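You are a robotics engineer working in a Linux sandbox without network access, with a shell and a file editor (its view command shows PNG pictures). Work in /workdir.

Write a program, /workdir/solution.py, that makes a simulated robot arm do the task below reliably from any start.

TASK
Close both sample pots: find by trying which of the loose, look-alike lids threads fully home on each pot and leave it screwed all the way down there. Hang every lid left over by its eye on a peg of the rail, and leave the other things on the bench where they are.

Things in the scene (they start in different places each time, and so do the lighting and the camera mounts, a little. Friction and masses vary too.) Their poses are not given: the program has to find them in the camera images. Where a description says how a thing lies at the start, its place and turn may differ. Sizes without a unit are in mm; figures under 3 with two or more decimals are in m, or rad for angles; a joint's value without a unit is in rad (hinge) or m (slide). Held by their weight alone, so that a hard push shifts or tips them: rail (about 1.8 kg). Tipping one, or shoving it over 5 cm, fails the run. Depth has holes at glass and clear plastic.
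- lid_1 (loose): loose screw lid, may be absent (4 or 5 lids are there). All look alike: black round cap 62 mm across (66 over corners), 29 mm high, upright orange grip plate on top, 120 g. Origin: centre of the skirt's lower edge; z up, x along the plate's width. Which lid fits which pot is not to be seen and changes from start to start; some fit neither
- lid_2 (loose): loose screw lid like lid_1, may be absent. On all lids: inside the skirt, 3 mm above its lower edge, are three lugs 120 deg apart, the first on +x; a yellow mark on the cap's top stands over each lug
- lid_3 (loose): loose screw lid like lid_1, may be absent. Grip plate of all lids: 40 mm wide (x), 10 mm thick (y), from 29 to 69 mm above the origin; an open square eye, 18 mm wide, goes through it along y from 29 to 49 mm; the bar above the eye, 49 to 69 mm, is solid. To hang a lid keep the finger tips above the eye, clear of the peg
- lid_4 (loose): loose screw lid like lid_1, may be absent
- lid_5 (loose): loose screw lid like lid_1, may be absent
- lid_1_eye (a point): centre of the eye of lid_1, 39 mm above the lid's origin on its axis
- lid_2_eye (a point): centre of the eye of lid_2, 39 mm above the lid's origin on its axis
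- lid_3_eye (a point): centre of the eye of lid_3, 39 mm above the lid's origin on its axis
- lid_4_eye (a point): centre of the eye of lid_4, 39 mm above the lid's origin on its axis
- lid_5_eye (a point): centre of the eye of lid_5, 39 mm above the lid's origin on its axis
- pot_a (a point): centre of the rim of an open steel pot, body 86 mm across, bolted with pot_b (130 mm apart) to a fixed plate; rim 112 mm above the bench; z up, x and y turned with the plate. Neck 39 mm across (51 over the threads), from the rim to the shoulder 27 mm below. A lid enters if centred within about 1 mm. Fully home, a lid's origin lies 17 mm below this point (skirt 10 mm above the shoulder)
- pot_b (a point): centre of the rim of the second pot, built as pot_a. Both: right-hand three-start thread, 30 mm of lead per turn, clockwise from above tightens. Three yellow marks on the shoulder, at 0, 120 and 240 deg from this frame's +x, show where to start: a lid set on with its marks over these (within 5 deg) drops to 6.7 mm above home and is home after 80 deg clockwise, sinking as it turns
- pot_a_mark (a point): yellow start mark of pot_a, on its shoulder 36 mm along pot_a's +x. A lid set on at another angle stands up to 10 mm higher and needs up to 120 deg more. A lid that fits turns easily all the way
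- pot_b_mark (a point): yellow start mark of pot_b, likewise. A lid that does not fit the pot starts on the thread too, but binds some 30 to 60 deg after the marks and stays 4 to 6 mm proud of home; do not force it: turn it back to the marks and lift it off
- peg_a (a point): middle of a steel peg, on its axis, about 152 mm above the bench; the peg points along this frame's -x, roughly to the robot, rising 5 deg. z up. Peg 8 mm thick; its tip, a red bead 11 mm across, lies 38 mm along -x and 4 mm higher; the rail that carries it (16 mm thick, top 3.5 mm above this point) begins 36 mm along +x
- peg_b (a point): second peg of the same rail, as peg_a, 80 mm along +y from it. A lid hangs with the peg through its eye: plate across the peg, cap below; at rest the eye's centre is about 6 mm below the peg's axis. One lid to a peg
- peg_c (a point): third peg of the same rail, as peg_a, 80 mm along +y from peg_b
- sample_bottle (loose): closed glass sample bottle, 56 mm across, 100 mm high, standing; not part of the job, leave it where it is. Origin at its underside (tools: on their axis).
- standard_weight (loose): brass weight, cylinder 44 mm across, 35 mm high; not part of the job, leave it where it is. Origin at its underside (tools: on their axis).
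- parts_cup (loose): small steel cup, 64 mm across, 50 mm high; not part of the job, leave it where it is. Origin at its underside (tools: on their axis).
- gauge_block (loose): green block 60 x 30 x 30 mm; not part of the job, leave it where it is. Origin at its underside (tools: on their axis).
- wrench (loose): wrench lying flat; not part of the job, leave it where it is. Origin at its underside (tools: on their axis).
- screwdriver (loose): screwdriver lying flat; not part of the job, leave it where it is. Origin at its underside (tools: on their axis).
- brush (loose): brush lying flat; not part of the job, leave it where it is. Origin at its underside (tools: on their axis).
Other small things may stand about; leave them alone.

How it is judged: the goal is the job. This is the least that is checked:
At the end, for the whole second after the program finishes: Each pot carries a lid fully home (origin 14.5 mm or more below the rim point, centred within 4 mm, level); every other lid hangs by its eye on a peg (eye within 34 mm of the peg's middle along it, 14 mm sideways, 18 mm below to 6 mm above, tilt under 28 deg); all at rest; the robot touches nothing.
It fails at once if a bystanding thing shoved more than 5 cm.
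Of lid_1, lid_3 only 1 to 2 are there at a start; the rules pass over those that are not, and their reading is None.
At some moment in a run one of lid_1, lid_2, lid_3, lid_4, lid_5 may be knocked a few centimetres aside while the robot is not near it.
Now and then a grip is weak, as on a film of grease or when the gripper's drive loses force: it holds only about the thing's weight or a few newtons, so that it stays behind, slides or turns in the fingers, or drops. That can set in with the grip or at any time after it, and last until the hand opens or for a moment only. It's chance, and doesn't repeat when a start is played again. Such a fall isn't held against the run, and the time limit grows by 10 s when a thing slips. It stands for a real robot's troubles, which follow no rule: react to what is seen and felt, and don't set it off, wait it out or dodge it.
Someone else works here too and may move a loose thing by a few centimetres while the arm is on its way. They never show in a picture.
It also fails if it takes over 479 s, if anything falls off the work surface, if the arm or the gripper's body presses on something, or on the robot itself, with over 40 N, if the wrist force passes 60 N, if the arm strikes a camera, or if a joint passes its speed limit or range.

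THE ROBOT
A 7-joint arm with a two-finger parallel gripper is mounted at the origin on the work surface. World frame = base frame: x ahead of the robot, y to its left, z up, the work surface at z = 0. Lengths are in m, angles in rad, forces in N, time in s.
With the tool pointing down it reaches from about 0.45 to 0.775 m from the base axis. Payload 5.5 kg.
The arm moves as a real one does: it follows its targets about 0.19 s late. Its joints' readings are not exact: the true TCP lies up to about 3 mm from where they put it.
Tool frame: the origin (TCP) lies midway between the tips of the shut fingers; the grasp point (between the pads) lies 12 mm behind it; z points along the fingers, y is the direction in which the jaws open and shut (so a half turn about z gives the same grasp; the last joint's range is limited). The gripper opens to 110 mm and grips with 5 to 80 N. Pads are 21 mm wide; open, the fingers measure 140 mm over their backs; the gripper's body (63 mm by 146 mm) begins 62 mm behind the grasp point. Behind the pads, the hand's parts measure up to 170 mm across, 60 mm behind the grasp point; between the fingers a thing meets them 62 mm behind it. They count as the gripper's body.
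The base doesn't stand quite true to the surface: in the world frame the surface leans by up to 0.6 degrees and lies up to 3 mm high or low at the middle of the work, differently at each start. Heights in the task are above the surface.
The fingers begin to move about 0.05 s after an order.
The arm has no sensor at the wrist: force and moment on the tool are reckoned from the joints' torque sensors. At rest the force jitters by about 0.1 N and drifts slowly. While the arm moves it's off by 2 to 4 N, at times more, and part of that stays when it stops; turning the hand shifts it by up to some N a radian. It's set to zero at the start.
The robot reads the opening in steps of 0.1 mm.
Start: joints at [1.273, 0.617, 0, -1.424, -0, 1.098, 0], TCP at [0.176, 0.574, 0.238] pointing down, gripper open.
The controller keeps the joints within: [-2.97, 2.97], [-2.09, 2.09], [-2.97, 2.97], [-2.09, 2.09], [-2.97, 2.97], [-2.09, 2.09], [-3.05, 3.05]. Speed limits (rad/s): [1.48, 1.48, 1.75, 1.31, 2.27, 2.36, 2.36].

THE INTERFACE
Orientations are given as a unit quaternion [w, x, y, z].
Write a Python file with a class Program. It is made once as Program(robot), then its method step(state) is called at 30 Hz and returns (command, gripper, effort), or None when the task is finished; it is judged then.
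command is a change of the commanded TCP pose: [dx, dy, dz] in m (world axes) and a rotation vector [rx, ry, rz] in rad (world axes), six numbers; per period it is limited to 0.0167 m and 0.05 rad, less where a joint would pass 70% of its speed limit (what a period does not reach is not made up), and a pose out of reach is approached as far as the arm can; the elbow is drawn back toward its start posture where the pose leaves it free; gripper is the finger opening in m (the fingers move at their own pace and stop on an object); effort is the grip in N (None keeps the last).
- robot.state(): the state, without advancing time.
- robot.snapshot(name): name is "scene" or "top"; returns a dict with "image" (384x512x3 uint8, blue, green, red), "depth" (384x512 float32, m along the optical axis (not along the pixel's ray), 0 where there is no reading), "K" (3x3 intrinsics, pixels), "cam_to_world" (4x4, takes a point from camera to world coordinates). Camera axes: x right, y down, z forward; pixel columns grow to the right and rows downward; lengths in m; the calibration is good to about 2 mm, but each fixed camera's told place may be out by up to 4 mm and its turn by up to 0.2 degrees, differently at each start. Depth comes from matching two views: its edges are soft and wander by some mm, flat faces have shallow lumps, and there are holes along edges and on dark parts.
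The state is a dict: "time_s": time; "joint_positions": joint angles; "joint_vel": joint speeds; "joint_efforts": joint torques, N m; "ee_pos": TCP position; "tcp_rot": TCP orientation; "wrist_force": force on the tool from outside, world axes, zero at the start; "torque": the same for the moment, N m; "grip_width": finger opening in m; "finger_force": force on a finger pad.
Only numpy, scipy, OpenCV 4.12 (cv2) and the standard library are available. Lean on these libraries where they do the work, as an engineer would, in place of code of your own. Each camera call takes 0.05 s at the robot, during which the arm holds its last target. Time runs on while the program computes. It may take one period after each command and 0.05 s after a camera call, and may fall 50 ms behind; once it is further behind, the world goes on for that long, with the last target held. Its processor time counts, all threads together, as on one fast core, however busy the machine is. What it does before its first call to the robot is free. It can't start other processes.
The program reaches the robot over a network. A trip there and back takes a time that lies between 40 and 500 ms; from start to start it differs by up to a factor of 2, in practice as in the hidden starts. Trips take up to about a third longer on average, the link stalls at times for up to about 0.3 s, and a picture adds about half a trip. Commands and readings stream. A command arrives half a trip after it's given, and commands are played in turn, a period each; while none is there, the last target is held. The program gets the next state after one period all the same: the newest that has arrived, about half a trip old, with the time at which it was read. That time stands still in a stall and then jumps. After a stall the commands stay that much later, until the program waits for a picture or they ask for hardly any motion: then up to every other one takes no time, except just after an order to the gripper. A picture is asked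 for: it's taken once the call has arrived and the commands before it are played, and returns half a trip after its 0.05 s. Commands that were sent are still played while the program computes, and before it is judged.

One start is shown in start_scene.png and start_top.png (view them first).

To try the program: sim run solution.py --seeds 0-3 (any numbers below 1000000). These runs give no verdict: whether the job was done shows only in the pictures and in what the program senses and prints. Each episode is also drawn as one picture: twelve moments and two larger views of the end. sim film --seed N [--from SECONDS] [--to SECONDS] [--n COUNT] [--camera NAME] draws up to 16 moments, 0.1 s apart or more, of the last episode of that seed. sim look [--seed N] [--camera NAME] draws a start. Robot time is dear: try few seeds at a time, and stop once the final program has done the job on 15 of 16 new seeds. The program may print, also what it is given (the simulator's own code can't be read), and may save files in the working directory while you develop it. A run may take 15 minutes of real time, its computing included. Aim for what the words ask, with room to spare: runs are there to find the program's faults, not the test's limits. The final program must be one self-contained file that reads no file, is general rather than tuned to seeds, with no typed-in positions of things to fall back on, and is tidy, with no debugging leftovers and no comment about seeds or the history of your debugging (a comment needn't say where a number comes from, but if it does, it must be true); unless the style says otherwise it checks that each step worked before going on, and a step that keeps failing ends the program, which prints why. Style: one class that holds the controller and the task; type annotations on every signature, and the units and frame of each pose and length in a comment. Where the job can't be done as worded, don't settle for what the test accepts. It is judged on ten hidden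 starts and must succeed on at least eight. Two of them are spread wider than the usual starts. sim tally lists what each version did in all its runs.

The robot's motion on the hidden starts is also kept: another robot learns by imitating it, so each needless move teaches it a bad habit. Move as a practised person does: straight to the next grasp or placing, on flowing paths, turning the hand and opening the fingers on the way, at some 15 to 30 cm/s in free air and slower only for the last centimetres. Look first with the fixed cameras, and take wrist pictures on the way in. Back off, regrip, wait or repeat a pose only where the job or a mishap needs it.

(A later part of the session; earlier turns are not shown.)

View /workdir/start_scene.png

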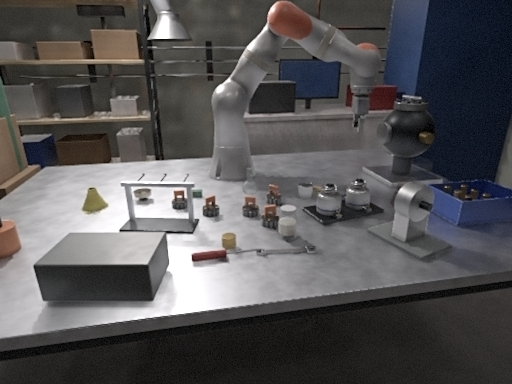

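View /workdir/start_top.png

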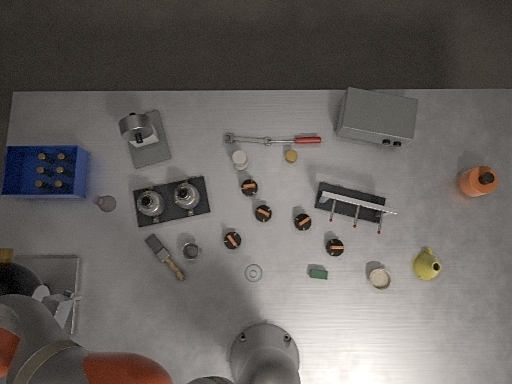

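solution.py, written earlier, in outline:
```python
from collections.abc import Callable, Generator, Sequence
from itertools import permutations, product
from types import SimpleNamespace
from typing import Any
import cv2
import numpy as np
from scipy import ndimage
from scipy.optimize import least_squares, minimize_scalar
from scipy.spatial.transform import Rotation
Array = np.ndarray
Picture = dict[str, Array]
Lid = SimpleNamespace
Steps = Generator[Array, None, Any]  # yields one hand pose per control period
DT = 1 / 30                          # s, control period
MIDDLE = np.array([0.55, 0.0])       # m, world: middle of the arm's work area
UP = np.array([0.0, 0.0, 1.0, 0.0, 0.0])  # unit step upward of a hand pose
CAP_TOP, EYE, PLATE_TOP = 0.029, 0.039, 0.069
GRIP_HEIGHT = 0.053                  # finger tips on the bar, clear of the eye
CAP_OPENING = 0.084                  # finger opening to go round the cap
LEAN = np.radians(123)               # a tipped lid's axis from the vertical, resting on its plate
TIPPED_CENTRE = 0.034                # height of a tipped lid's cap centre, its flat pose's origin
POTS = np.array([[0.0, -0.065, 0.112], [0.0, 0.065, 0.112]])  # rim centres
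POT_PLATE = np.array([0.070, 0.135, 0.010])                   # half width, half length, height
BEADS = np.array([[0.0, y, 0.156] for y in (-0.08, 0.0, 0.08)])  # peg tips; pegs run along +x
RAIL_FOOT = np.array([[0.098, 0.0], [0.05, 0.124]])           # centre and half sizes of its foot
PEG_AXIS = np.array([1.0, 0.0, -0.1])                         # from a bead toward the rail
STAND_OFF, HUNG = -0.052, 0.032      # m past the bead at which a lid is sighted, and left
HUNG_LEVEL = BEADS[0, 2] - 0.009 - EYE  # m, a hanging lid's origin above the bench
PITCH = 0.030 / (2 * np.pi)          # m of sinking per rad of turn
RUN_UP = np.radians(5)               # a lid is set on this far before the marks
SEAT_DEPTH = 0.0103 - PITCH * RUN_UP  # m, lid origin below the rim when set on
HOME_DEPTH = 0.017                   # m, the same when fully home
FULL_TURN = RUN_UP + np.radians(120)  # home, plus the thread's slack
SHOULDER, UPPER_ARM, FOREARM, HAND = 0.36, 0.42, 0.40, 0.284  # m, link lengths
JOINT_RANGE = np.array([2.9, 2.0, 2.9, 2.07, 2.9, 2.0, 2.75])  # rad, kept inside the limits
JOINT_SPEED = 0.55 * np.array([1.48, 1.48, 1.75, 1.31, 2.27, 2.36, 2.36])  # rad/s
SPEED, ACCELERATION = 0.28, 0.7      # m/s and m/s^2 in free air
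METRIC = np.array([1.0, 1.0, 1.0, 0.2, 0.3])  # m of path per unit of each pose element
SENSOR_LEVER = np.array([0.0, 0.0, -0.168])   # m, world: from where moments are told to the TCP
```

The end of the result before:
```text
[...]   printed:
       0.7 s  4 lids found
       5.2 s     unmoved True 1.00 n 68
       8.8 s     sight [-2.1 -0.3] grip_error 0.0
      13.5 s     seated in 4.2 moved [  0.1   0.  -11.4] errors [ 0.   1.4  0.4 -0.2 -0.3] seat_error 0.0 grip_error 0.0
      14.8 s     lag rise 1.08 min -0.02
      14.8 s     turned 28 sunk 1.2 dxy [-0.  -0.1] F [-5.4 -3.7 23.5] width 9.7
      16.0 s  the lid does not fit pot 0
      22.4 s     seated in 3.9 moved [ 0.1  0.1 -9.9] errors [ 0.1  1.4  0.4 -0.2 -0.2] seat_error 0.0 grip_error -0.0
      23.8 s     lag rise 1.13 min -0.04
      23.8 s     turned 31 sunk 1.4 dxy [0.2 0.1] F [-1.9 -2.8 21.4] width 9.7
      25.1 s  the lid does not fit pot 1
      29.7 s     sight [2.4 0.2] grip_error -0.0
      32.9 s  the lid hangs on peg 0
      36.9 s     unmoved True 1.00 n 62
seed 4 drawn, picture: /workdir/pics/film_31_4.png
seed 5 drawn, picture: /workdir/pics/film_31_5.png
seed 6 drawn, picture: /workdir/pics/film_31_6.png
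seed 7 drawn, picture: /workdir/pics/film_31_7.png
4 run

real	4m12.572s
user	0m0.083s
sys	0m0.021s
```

```bash
cd /workdir && sim film --seed 4 --from 76.4 --to 78.76 --n 8 --camera scene; sim film --seed 7 --from 33 --to 37.73 --n 12 --camera scene; sim film --seed 4 --from 74 --to 78.76 --n 8 --camera top;  sim film --seed 7 --from 32.5 --to 37.73 --n 8 --camera top
```

```text
picture: /workdir/pics/part_1_4.png
picture: /workdir/pics/part_2_7.png
picture: /workdir/pics/part_3_4.png
picture: /workdir/pics/part_4_7.png
```

View /workdir/pics/part_1_4.png

View /workdir/pics/part_3_4.png

View /workdir/pics/part_2_7.png

View /workdir/pics/part_4_7.png

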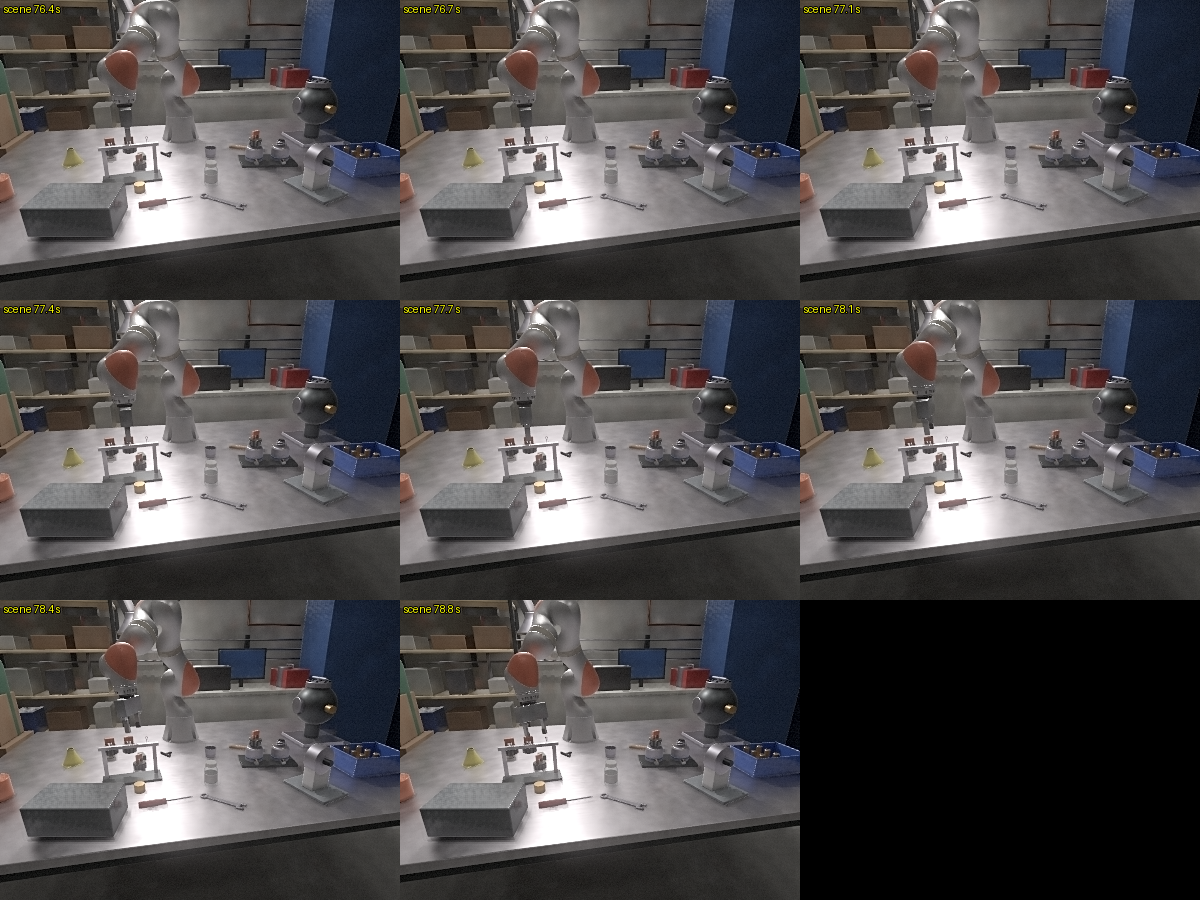

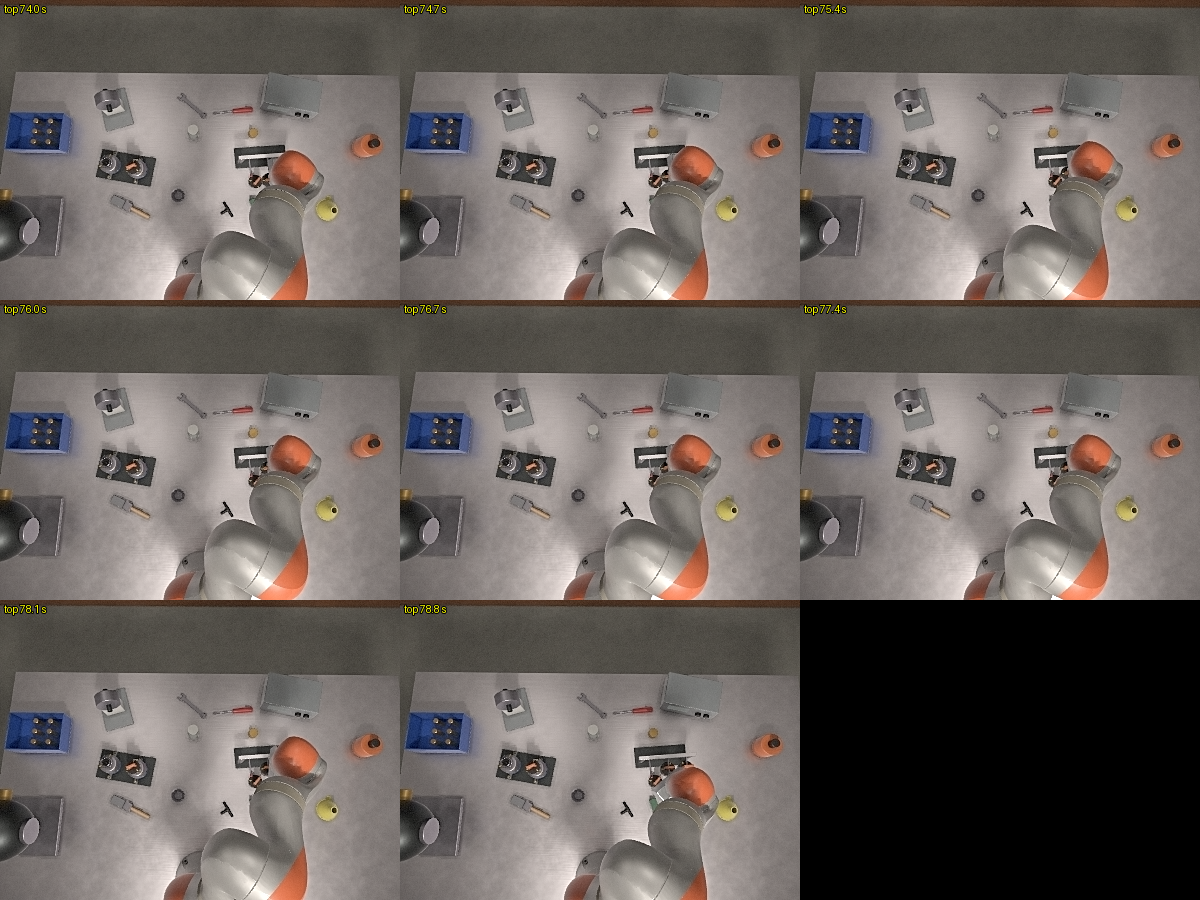

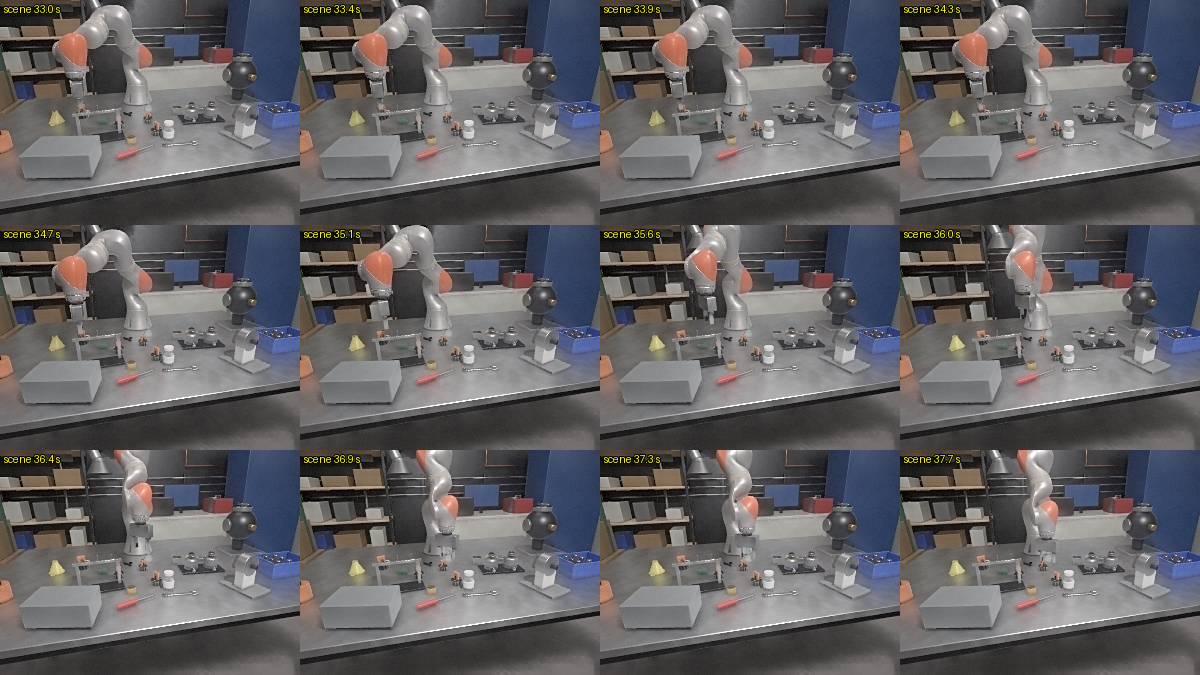

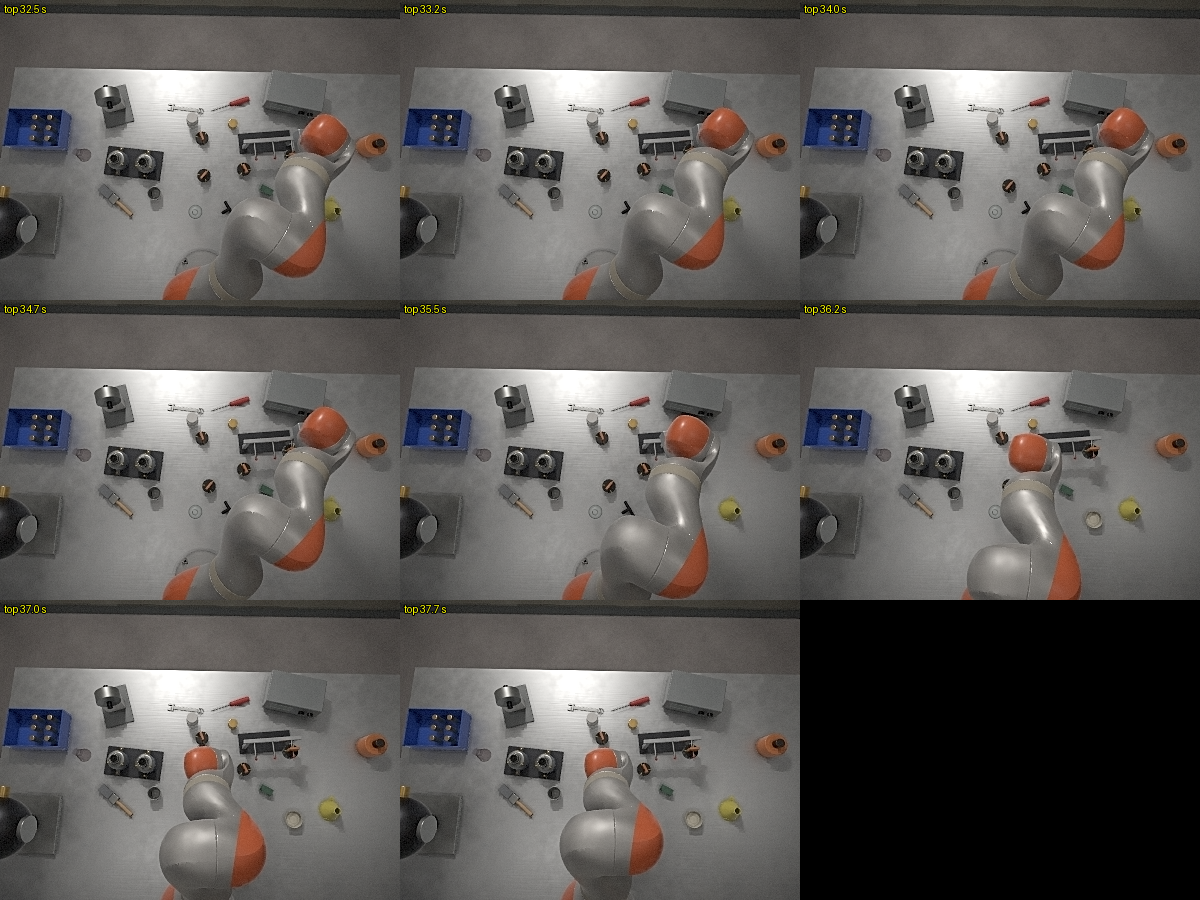

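```bash
cd /workdir && sim film --seed 4 --from 78.46 --to 78.76 --n 2 --camera scene; python3 -c "
import cv2,glob
f=sorted(glob.glob('pics/part_*_4.png'))[-1];im=cv2.imread(f);print(f,im.shape);h,w=im.shape[:2]
w2=w//2 if w>h*2 else w
cv2.imwrite('pics/z.png',cv2.resize(np.hstack([im[int(h*.1):int(h*.65),k*w2+int(w2*.2):k*w2+int(w2*.55)] for k in range(w//w2)]),None,fx=3,fy=3,interpolation=cv2.INTER_CUBIC)) if (np:=__import__('numpy')) else 0"; cat t3.py
```

View /workdir/pics/z.png

```text
picture: /workdir/pics/part_5_4.png
pics/part_5_4.png (450, 1200, 3)
from u import load
import solution as S,numpy as np,time,sys
np.set_printoptions(precision=1,suppress=True,linewidth=170)
class Rob:
    def __init__(s,d): s.d=d
    def snapshot(s,n): return s.d[n][0]
    def state(s): return s.d['st']
def mk(i):
    d=load(i);p=S.Program(Rob(d));p.state=d['st'];p.adopt_measured_pose();p.survey();return p
if __name__=='__main__':
  o=S.upright_lid
  def ul(*a):
    r=o(*a);print('    fit',r[0]*[1e3,1e3,57.3],round(r[1],2),r[2][1],r[2][-1]);return r
  S.upright_lid=ul
  for i in range(12):
    t=time.time();p=mk(i);print(i,round(time.time()-t,2),p.pots*[1e3,1e3,57.3],p.rail*[1e3,1e3,57.3],p.scene_shift,len(p.clutter),len(p.obstacles()))
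    for l in p.lids:
        g=p.plate_grasp(l,.01);t=time.time()
        if g: p.opening=g[1];pa=p.plan(p.target,g[0]+.05*S.UP);T=S.timed(pa,.28,0,0)
        print('  ',l.pose*[1e3,1e3,57.3],g and (round(S.wrap(g[0][3]-l.pose[2],np.pi)*57.3),g[1],round(pa[:,2].max(),3),len(T)/30,round(time.time()-t,2)),(l.patch[3]>.12).sum())
```

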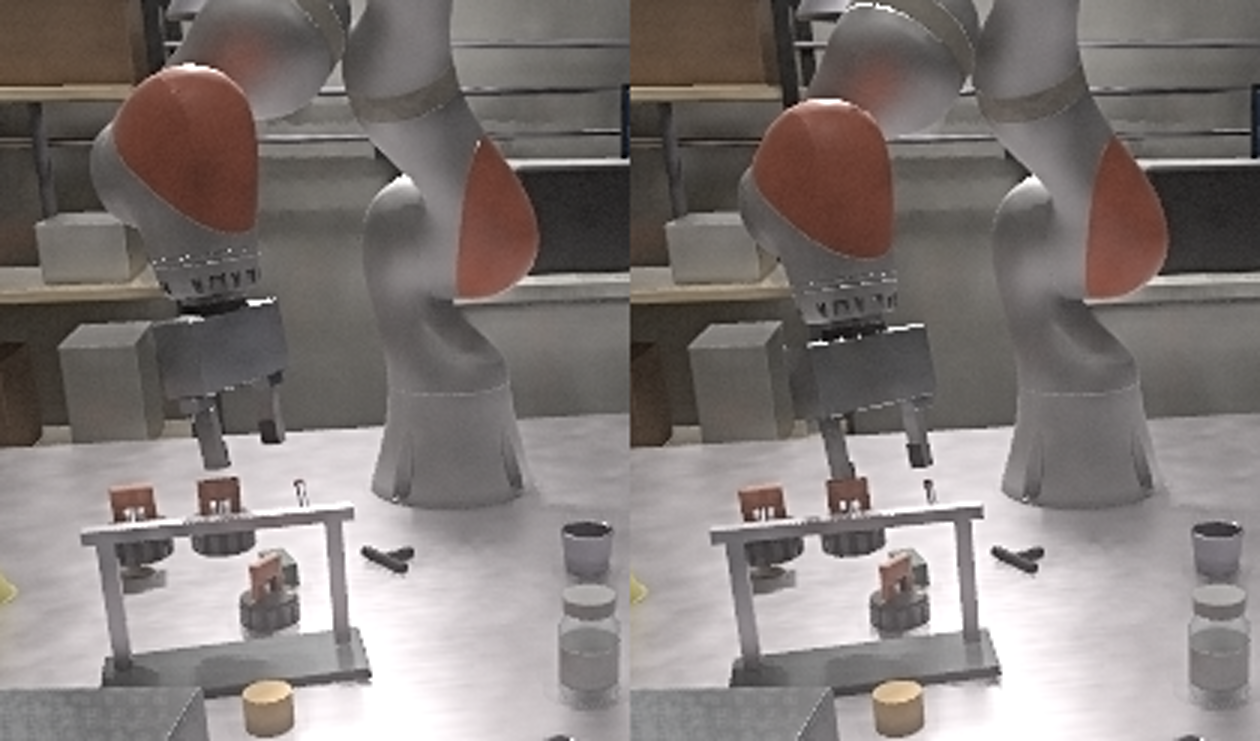

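```bash
cd /workdir && cat > t11.py <<'E'
from t3 import *
from solution import *
np.set_printoptions(precision=3,suppress=True,linewidth=170)
p=mk(4);print(p.rail)
lid=min(p.lids,key=lambda l:np.linalg.norm(l.pose[:2]-p.rail[:2]));print(lid.pose,own_frame(p.rail,lid.pose))
o=[l for l in p.lids if l is not lid];p.note_hung(o[0],0);p.note_hung(o[1],1);p.lids=[l for l in p.lids if l is not o[2]]
p.target=np.r_[p.rail[:2],.2,0,0];p.target=p.on_peg(1,HUNG,p.nearest_yaw(p.rail,p.rail[2]+np.pi/2,np.pi))
for y in (np.pi/2,-np.pi/2):
  p.target[3]=p.rail[2]+y
  g,b=p.cap_grasp(lid,0.021,np.radians(np.arange(0,360,15)),np.radians([0,10,18,26,34]));print(p.target,g,b)
  p.opening=CAP_OPENING;pa=resample(p.plan(p.target+.022*UP,b),.03);print(np.c_[pa,joint_angles(pa)])
E
python3 t11.py
```

```text
   0.0 s  4 lids found
[ 0.464 -0.283  0.088]
[ 0.442 -0.245  5.638] [-0.018  0.039]
[ 0.497 -0.28   0.167  1.659  0.   ] [ 0.446 -0.243  0.016  0.524 -0.593] [ 0.403 -0.268  0.091  0.524 -0.593]
[[ 0.497 -0.28   0.189  1.659  0.    -0.513  0.616  0.    -1.567  0.     0.959 -2.172]
 [ 0.49  -0.279  0.204  1.577 -0.043 -0.536  0.596  0.    -1.557  0.043  1.011 -2.136]
 [ 0.481 -0.278  0.204  1.466 -0.101 -0.57   0.593  0.    -1.566  0.105  1.031 -2.092]
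 [ 0.472 -0.277  0.204  1.355 -0.159 -0.606  0.585  0.    -1.585  0.17   1.039 -2.053]
 [ 0.462 -0.275  0.204  1.244 -0.217 -0.645  0.574  0.    -1.614  0.24   1.036 -2.021]
 [ 0.453 -0.274  0.204  1.133 -0.275 -0.686  0.558  0.    -1.652  0.313  1.023 -1.995]
 [ 0.444 -0.273  0.204  1.022 -0.333 -0.727  0.54   0.    -1.699  0.392  1.001 -1.979]
 [ 0.435 -0.272  0.204  0.911 -0.391 -0.77   0.518  0.    -1.754  0.476  0.971 -1.974]
 [ 0.426 -0.271  0.204  0.8   -0.449 -0.813  0.494  0.    -1.816  0.569  0.935 -1.981]
 [ 0.417 -0.27   0.204  0.689 -0.507 -0.856  0.469  0.    -1.885  0.671  0.895 -2.003]
 [ 0.407 -0.269  0.203  0.579 -0.565 -0.898  0.446  0.    -1.959  0.787  0.851 -2.045]
 [ 0.403 -0.268  0.18   0.524 -0.593 -0.919  0.48   0.    -2.007  0.892  0.793 -2.132]
 [ 0.403 -0.268  0.15   0.524 -0.593 -0.919  0.544  0.    -2.015  0.95   0.75  -2.213]
 [ 0.403 -0.268  0.12   0.524 -0.593 -0.919  0.611  0.    -2.017  1.014  0.712 -2.299]
 [ 0.403 -0.268  0.091  0.524 -0.593 -0.919  0.68   0.    -2.014  1.082  0.679 -2.388]]
[ 0.497 -0.28   0.167 -1.483  0.   ] [ 0.446 -0.243  0.016 -2.618  0.593] [ 0.403 -0.268  0.091 -2.618  0.593]
[[ 0.497 -0.28   0.189 -1.483  0.    -0.513  0.616  0.    -1.567 -0.     0.959  0.97 ]
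 [ 0.49  -0.279  0.204 -1.564  0.043 -0.536  0.596  0.    -1.557  0.043  1.011  1.005]
 [ 0.481 -0.278  0.204 -1.675  0.101 -0.57   0.593  0.    -1.566  0.105  1.031  1.049]
 [ 0.472 -0.277  0.204 -1.786  0.159 -0.606  0.585  0.    -1.585  0.17   1.039  1.088]
 [ 0.462 -0.275  0.204 -1.897  0.217 -0.645  0.574  0.    -1.614  0.24   1.036  1.121]
 [ 0.453 -0.274  0.204 -2.008  0.275 -0.686  0.558  0.    -1.652  0.313  1.023  1.146]
 [ 0.444 -0.273  0.204 -2.119  0.333 -0.727  0.54   0.    -1.699  0.392  1.001  1.162]
 [ 0.435 -0.272  0.204 -2.23   0.391 -0.77   0.518  0.    -1.754  0.476  0.971  1.168]
 [ 0.426 -0.271  0.204 -2.341  0.449 -0.813  0.494  0.    -1.816  0.569  0.935  1.16 ]
 [ 0.417 -0.27   0.204 -2.452  0.507 -0.856  0.469  0.    -1.885  0.671  0.895  1.139]
 [ 0.407 -0.269  0.203 -2.563  0.565 -0.898  0.446  0.    -1.959  0.787  0.851  1.097]
 [ 0.403 -0.268  0.18  -2.618  0.593 -0.919  0.48   0.    -2.007  0.892  0.793  1.01 ]
 [ 0.403 -0.268  0.15  -2.618  0.593 -0.919  0.544  0.    -2.015  0.95   0.75   0.928]
 [ 0.403 -0.268  0.12  -2.618  0.593 -0.919  0.611  0.    -2.017  1.014  0.712  0.842]
 [ 0.403 -0.268  0.091 -2.618  0.593 -0.919  0.68   0.    -2.014  1.082  0.679  0.753]]
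```

```bash
cd /workdir && python3 - <<'E'
import pickle,glob,numpy as np,solution as S
np.set_printoptions(precision=3,suppress=True,linewidth=170)
for f in sorted(glob.glob('runs/*_*.pkl')):
    log,_=pickle.load(open(f,'rb'));J=np.array([s['joint_positions'] for _,_,s in log]);i=J[:,3].argmin();st=log[i][2]
    p=S.Program(None);p.state=st
    print(f,log[i][0],round(st['time_s']),J[i],S.joint_angles(p.measured_pose()[None])[0],st['wrist_force'],st['ee_pos'])
E
```

```text
runs/10_556.pkl bring_to_pot 94 [-0.218  0.652 -0.053 -1.912  0.059  0.58  -0.997] [-0.261  0.65   0.    -1.912 -0.     0.579 -0.947] [-0.954 -2.308 -5.154] [ 0.457 -0.122  0.076]
runs/11_586.pkl bring_to_pot 50 [-0.493  0.633 -0.03  -1.961  0.034  0.549 -1.497] [-0.517  0.631  0.    -1.961 -0.     0.55  -1.468] [-0.273  0.366 -4.203] [ 0.397 -0.226  0.074]
runs/12_464.pkl bring_to_pot 39 [-0.121  0.603 -0.176 -1.939  0.174  0.615  0.076] [-0.262  0.595  0.    -1.939  0.     0.609  0.222] [ 3.953 -3.936 -3.129] [ 0.448 -0.12   0.096]
runs/1_499.pkl hang 27 [-0.211  0.426 -0.095 -1.812  0.05   0.906 -1.612] [-0.286  0.424  0.    -1.812  0.     0.906 -1.571] [ 0.732  1.729 -1.285] [ 0.468 -0.138  0.212]
runs/2_542.pkl take 6 [ 0.487  0.641 -0.143 -1.943  0.159  0.568 -0.618] [ 0.372  0.635  0.    -1.943 -0.     0.563 -0.483] [ 1.431 -0.878 -0.009] [0.431 0.168 0.076]
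runs/3_542.pkl take 91 [ 0.087  0.747 -0.168 -2.048  0.207  0.539 -0.234] [-0.054  0.738  0.    -2.048 -0.019  0.531 -0.038] [ 3.08  -3.987 -3.136] [ 0.372 -0.023  0.016]
runs/4_499.pkl take 93 [-0.107  0.668 -0.257 -2.004  0.45   0.197 -0.192] [-0.318  0.65   0.    -2.004 -0.34   0.19   0.53 ] [-5.643  2.554  0.212] [ 0.495 -0.182  0.071]
runs/5_556.pkl take 93 [-0.211  0.654 -0.061 -1.911  0.068  0.578 -1.014] [-0.259  0.652  0.    -1.911  0.     0.578 -0.957] [ 0.935 -1.564 -0.686] [ 0.458 -0.121  0.075]
runs/6_497.pkl bring_to_pot 8 [ 0.096  0.674 -0.179 -1.882  0.198  0.603  0.054] [-0.045  0.665  0.    -1.882  0.     0.595  0.218] [-2.279 -1.183 -2.251] [ 0.483 -0.022  0.075]
runs/7_499.pkl bring_to_pot 37 [-0.43   0.612  0.12  -1.999 -0.135  0.538 -2.352] [-0.332  0.608  0.    -1.999  0.     0.535 -2.469] [ 1.203  2.736 -2.488] [ 0.419 -0.144  0.077]
runs/8_497.pkl bring_to_pot 8 [ 0.094  0.68  -0.177 -1.882  0.199  0.597  0.06 ] [-0.045  0.671  0.    -1.882  0.     0.589  0.224] [-2.434 -1.291 -2.506] [ 0.483 -0.022  0.072]
runs/9_542.pkl take 91 [ 0.112  0.737 -0.129 -2.067  0.003  0.493 -0.517] [ 0.002  0.732  0.    -2.067 -0.181  0.501 -0.356] [ 1.598 -1.257 -3.269] [ 0.372 -0.024  0.016]
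```

```bash
cd /workdir && cat >> t11.py <<'E'
sc=p.first_scene
pa=resample(pa,.01)
for q in pa:
    y=orientation(q).apply([0,1,0]);print(q,project(sc,q[:3]+np.outer([-.049,.049],y)).ravel(),clearance(q[None],p.obstacles(),CAP_OPENING))
print(project(sc,place(p.bench,p.rail,BEADS)))
E
python3 t11.py | tail -48; sim film --seed 4 --from 78.66 --to 78.76 --n 2 --camera top
```

```text
 [ 0.403 -0.268  0.15  -2.618  0.593 -0.919  0.544  0.    -2.015  0.95   0.75   0.928]
 [ 0.403 -0.268  0.12  -2.618  0.593 -0.919  0.611  0.    -2.017  1.014  0.712  0.842]
 [ 0.403 -0.268  0.091 -2.618  0.593 -0.919  0.68   0.    -2.014  1.082  0.679  0.753]]
[ 0.497 -0.28   0.189 -1.483  0.   ] [159.511 168.16  160.046 176.185] [0.011]
[ 0.494 -0.279  0.195 -1.513  0.016] [159.923 166.377 159.533 174.334] [0.016]
[ 0.492 -0.279  0.2   -1.544  0.032] [160.335 164.601 159.02  172.479] [0.022]
[ 0.489 -0.279  0.204 -1.577  0.05 ] [160.85  163.36  158.552 171.193] [0.025]
[ 0.486 -0.278  0.204 -1.615  0.069] [161.551 163.091 158.164 170.945] [0.025]
[ 0.483 -0.278  0.204 -1.652  0.089] [162.246 162.828 157.781 170.692] [0.025]
[ 0.48  -0.278  0.204 -1.69   0.108] [162.934 162.575 157.404 170.437] [0.025]
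[ 0.477 -0.277  0.204 -1.727  0.128] [163.616 162.331 157.033 170.182] [0.025]
[ 0.473 -0.277  0.204 -1.764  0.147] [164.29  162.094 156.669 169.923] [0.025]
[ 0.47  -0.276  0.204 -1.802  0.167] [164.956 161.863 156.313 169.658] [0.024]
[ 0.467 -0.276  0.204 -1.839  0.186] [165.614 161.639 155.965 169.39 ] [0.024]
[ 0.464 -0.276  0.204 -1.877  0.206] [166.262 161.42  155.627 169.117] [0.024]
[ 0.461 -0.275  0.204 -1.914  0.225] [166.901 161.207 155.298 168.839] [0.023]
[ 0.458 -0.275  0.204 -1.951  0.245] [167.529 161.    154.98  168.558] [0.023]
[ 0.455 -0.275  0.204 -1.989  0.265] [168.146 160.799 154.673 168.272] [0.023]
[ 0.452 -0.274  0.204 -2.026  0.284] [168.753 160.603 154.378 167.983] [0.023]
[ 0.449 -0.274  0.204 -2.064  0.304] [169.347 160.413 154.096 167.689] [0.024]
[ 0.446 -0.273  0.204 -2.101  0.323] [169.929 160.229 153.827 167.392] [0.025]
[ 0.443 -0.273  0.204 -2.138  0.343] [170.499 160.049 153.572 167.092] [0.026]
[ 0.439 -0.273  0.204 -2.176  0.362] [171.056 159.875 153.331 166.788] [0.027]
[ 0.436 -0.272  0.204 -2.213  0.382] [171.599 159.706 153.104 166.481] [0.029]
[ 0.433 -0.272  0.204 -2.251  0.401] [172.128 159.543 152.893 166.17 ] [0.031]
[ 0.43  -0.272  0.204 -2.288  0.421] [172.642 159.384 152.698 165.857] [0.033]
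[ 0.427 -0.271  0.204 -2.325  0.44 ] [173.143 159.229 152.519 165.541] [0.036]
[ 0.424 -0.271  0.204 -2.363  0.46 ] [173.627 159.08  152.356 165.223] [0.038]
[ 0.421 -0.27   0.204 -2.4    0.48 ] [174.097 158.935 152.21  164.902] [0.041]
[ 0.418 -0.27   0.204 -2.437  0.499] [174.551 158.794 152.082 164.578] [0.045]
[ 0.415 -0.27   0.204 -2.475  0.519] [174.995 158.73  151.98  164.33 ] [0.048]
[ 0.412 -0.269  0.203 -2.512  0.538] [175.427 158.718 151.902 164.129] [0.05]
[ 0.409 -0.269  0.203 -2.55   0.558] [175.842 158.709 151.841 163.925] [0.051]
[ 0.406 -0.269  0.197 -2.576  0.571] [176.254 160.087 151.984 165.228] [0.048]
[ 0.405 -0.268  0.189 -2.596  0.582] [176.664 162.208 152.233 167.335] [0.043]
[ 0.403 -0.268  0.18  -2.616  0.592] [177.066 164.318 152.484 169.422] [0.039]
[ 0.403 -0.268  0.171 -2.618  0.593] [177.323 166.845 152.801 172.049] [0.034]
[ 0.403 -0.268  0.161 -2.618  0.593] [177.563 169.403 153.122 174.718] [0.031]
[ 0.403 -0.268  0.151 -2.618  0.593] [177.802 171.947 153.442 177.372] [0.031]
[ 0.403 -0.268  0.141 -2.618  0.593] [178.039 174.478 153.759 180.011] [0.031]
[ 0.403 -0.268  0.131 -2.618  0.593] [178.275 176.995 154.075 182.636] [0.034]
[ 0.403 -0.268  0.121 -2.618  0.593] [178.51  179.499 154.389 185.246] [0.034]
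[ 0.403 -0.268  0.111 -2.618  0.593] [178.744 181.989 154.702 187.841] [0.034]
[ 0.403 -0.268  0.101 -2.618  0.593] [178.976 184.467 155.012 190.422] [0.036]
[ 0.403 -0.268  0.091 -2.618  0.593] [179.207 186.931 155.321 192.988] [0.036]
[[136.632 180.314]
 [160.571 178.117]
 [183.72  175.993]]
picture: /workdir/pics/part_6_4.png
```

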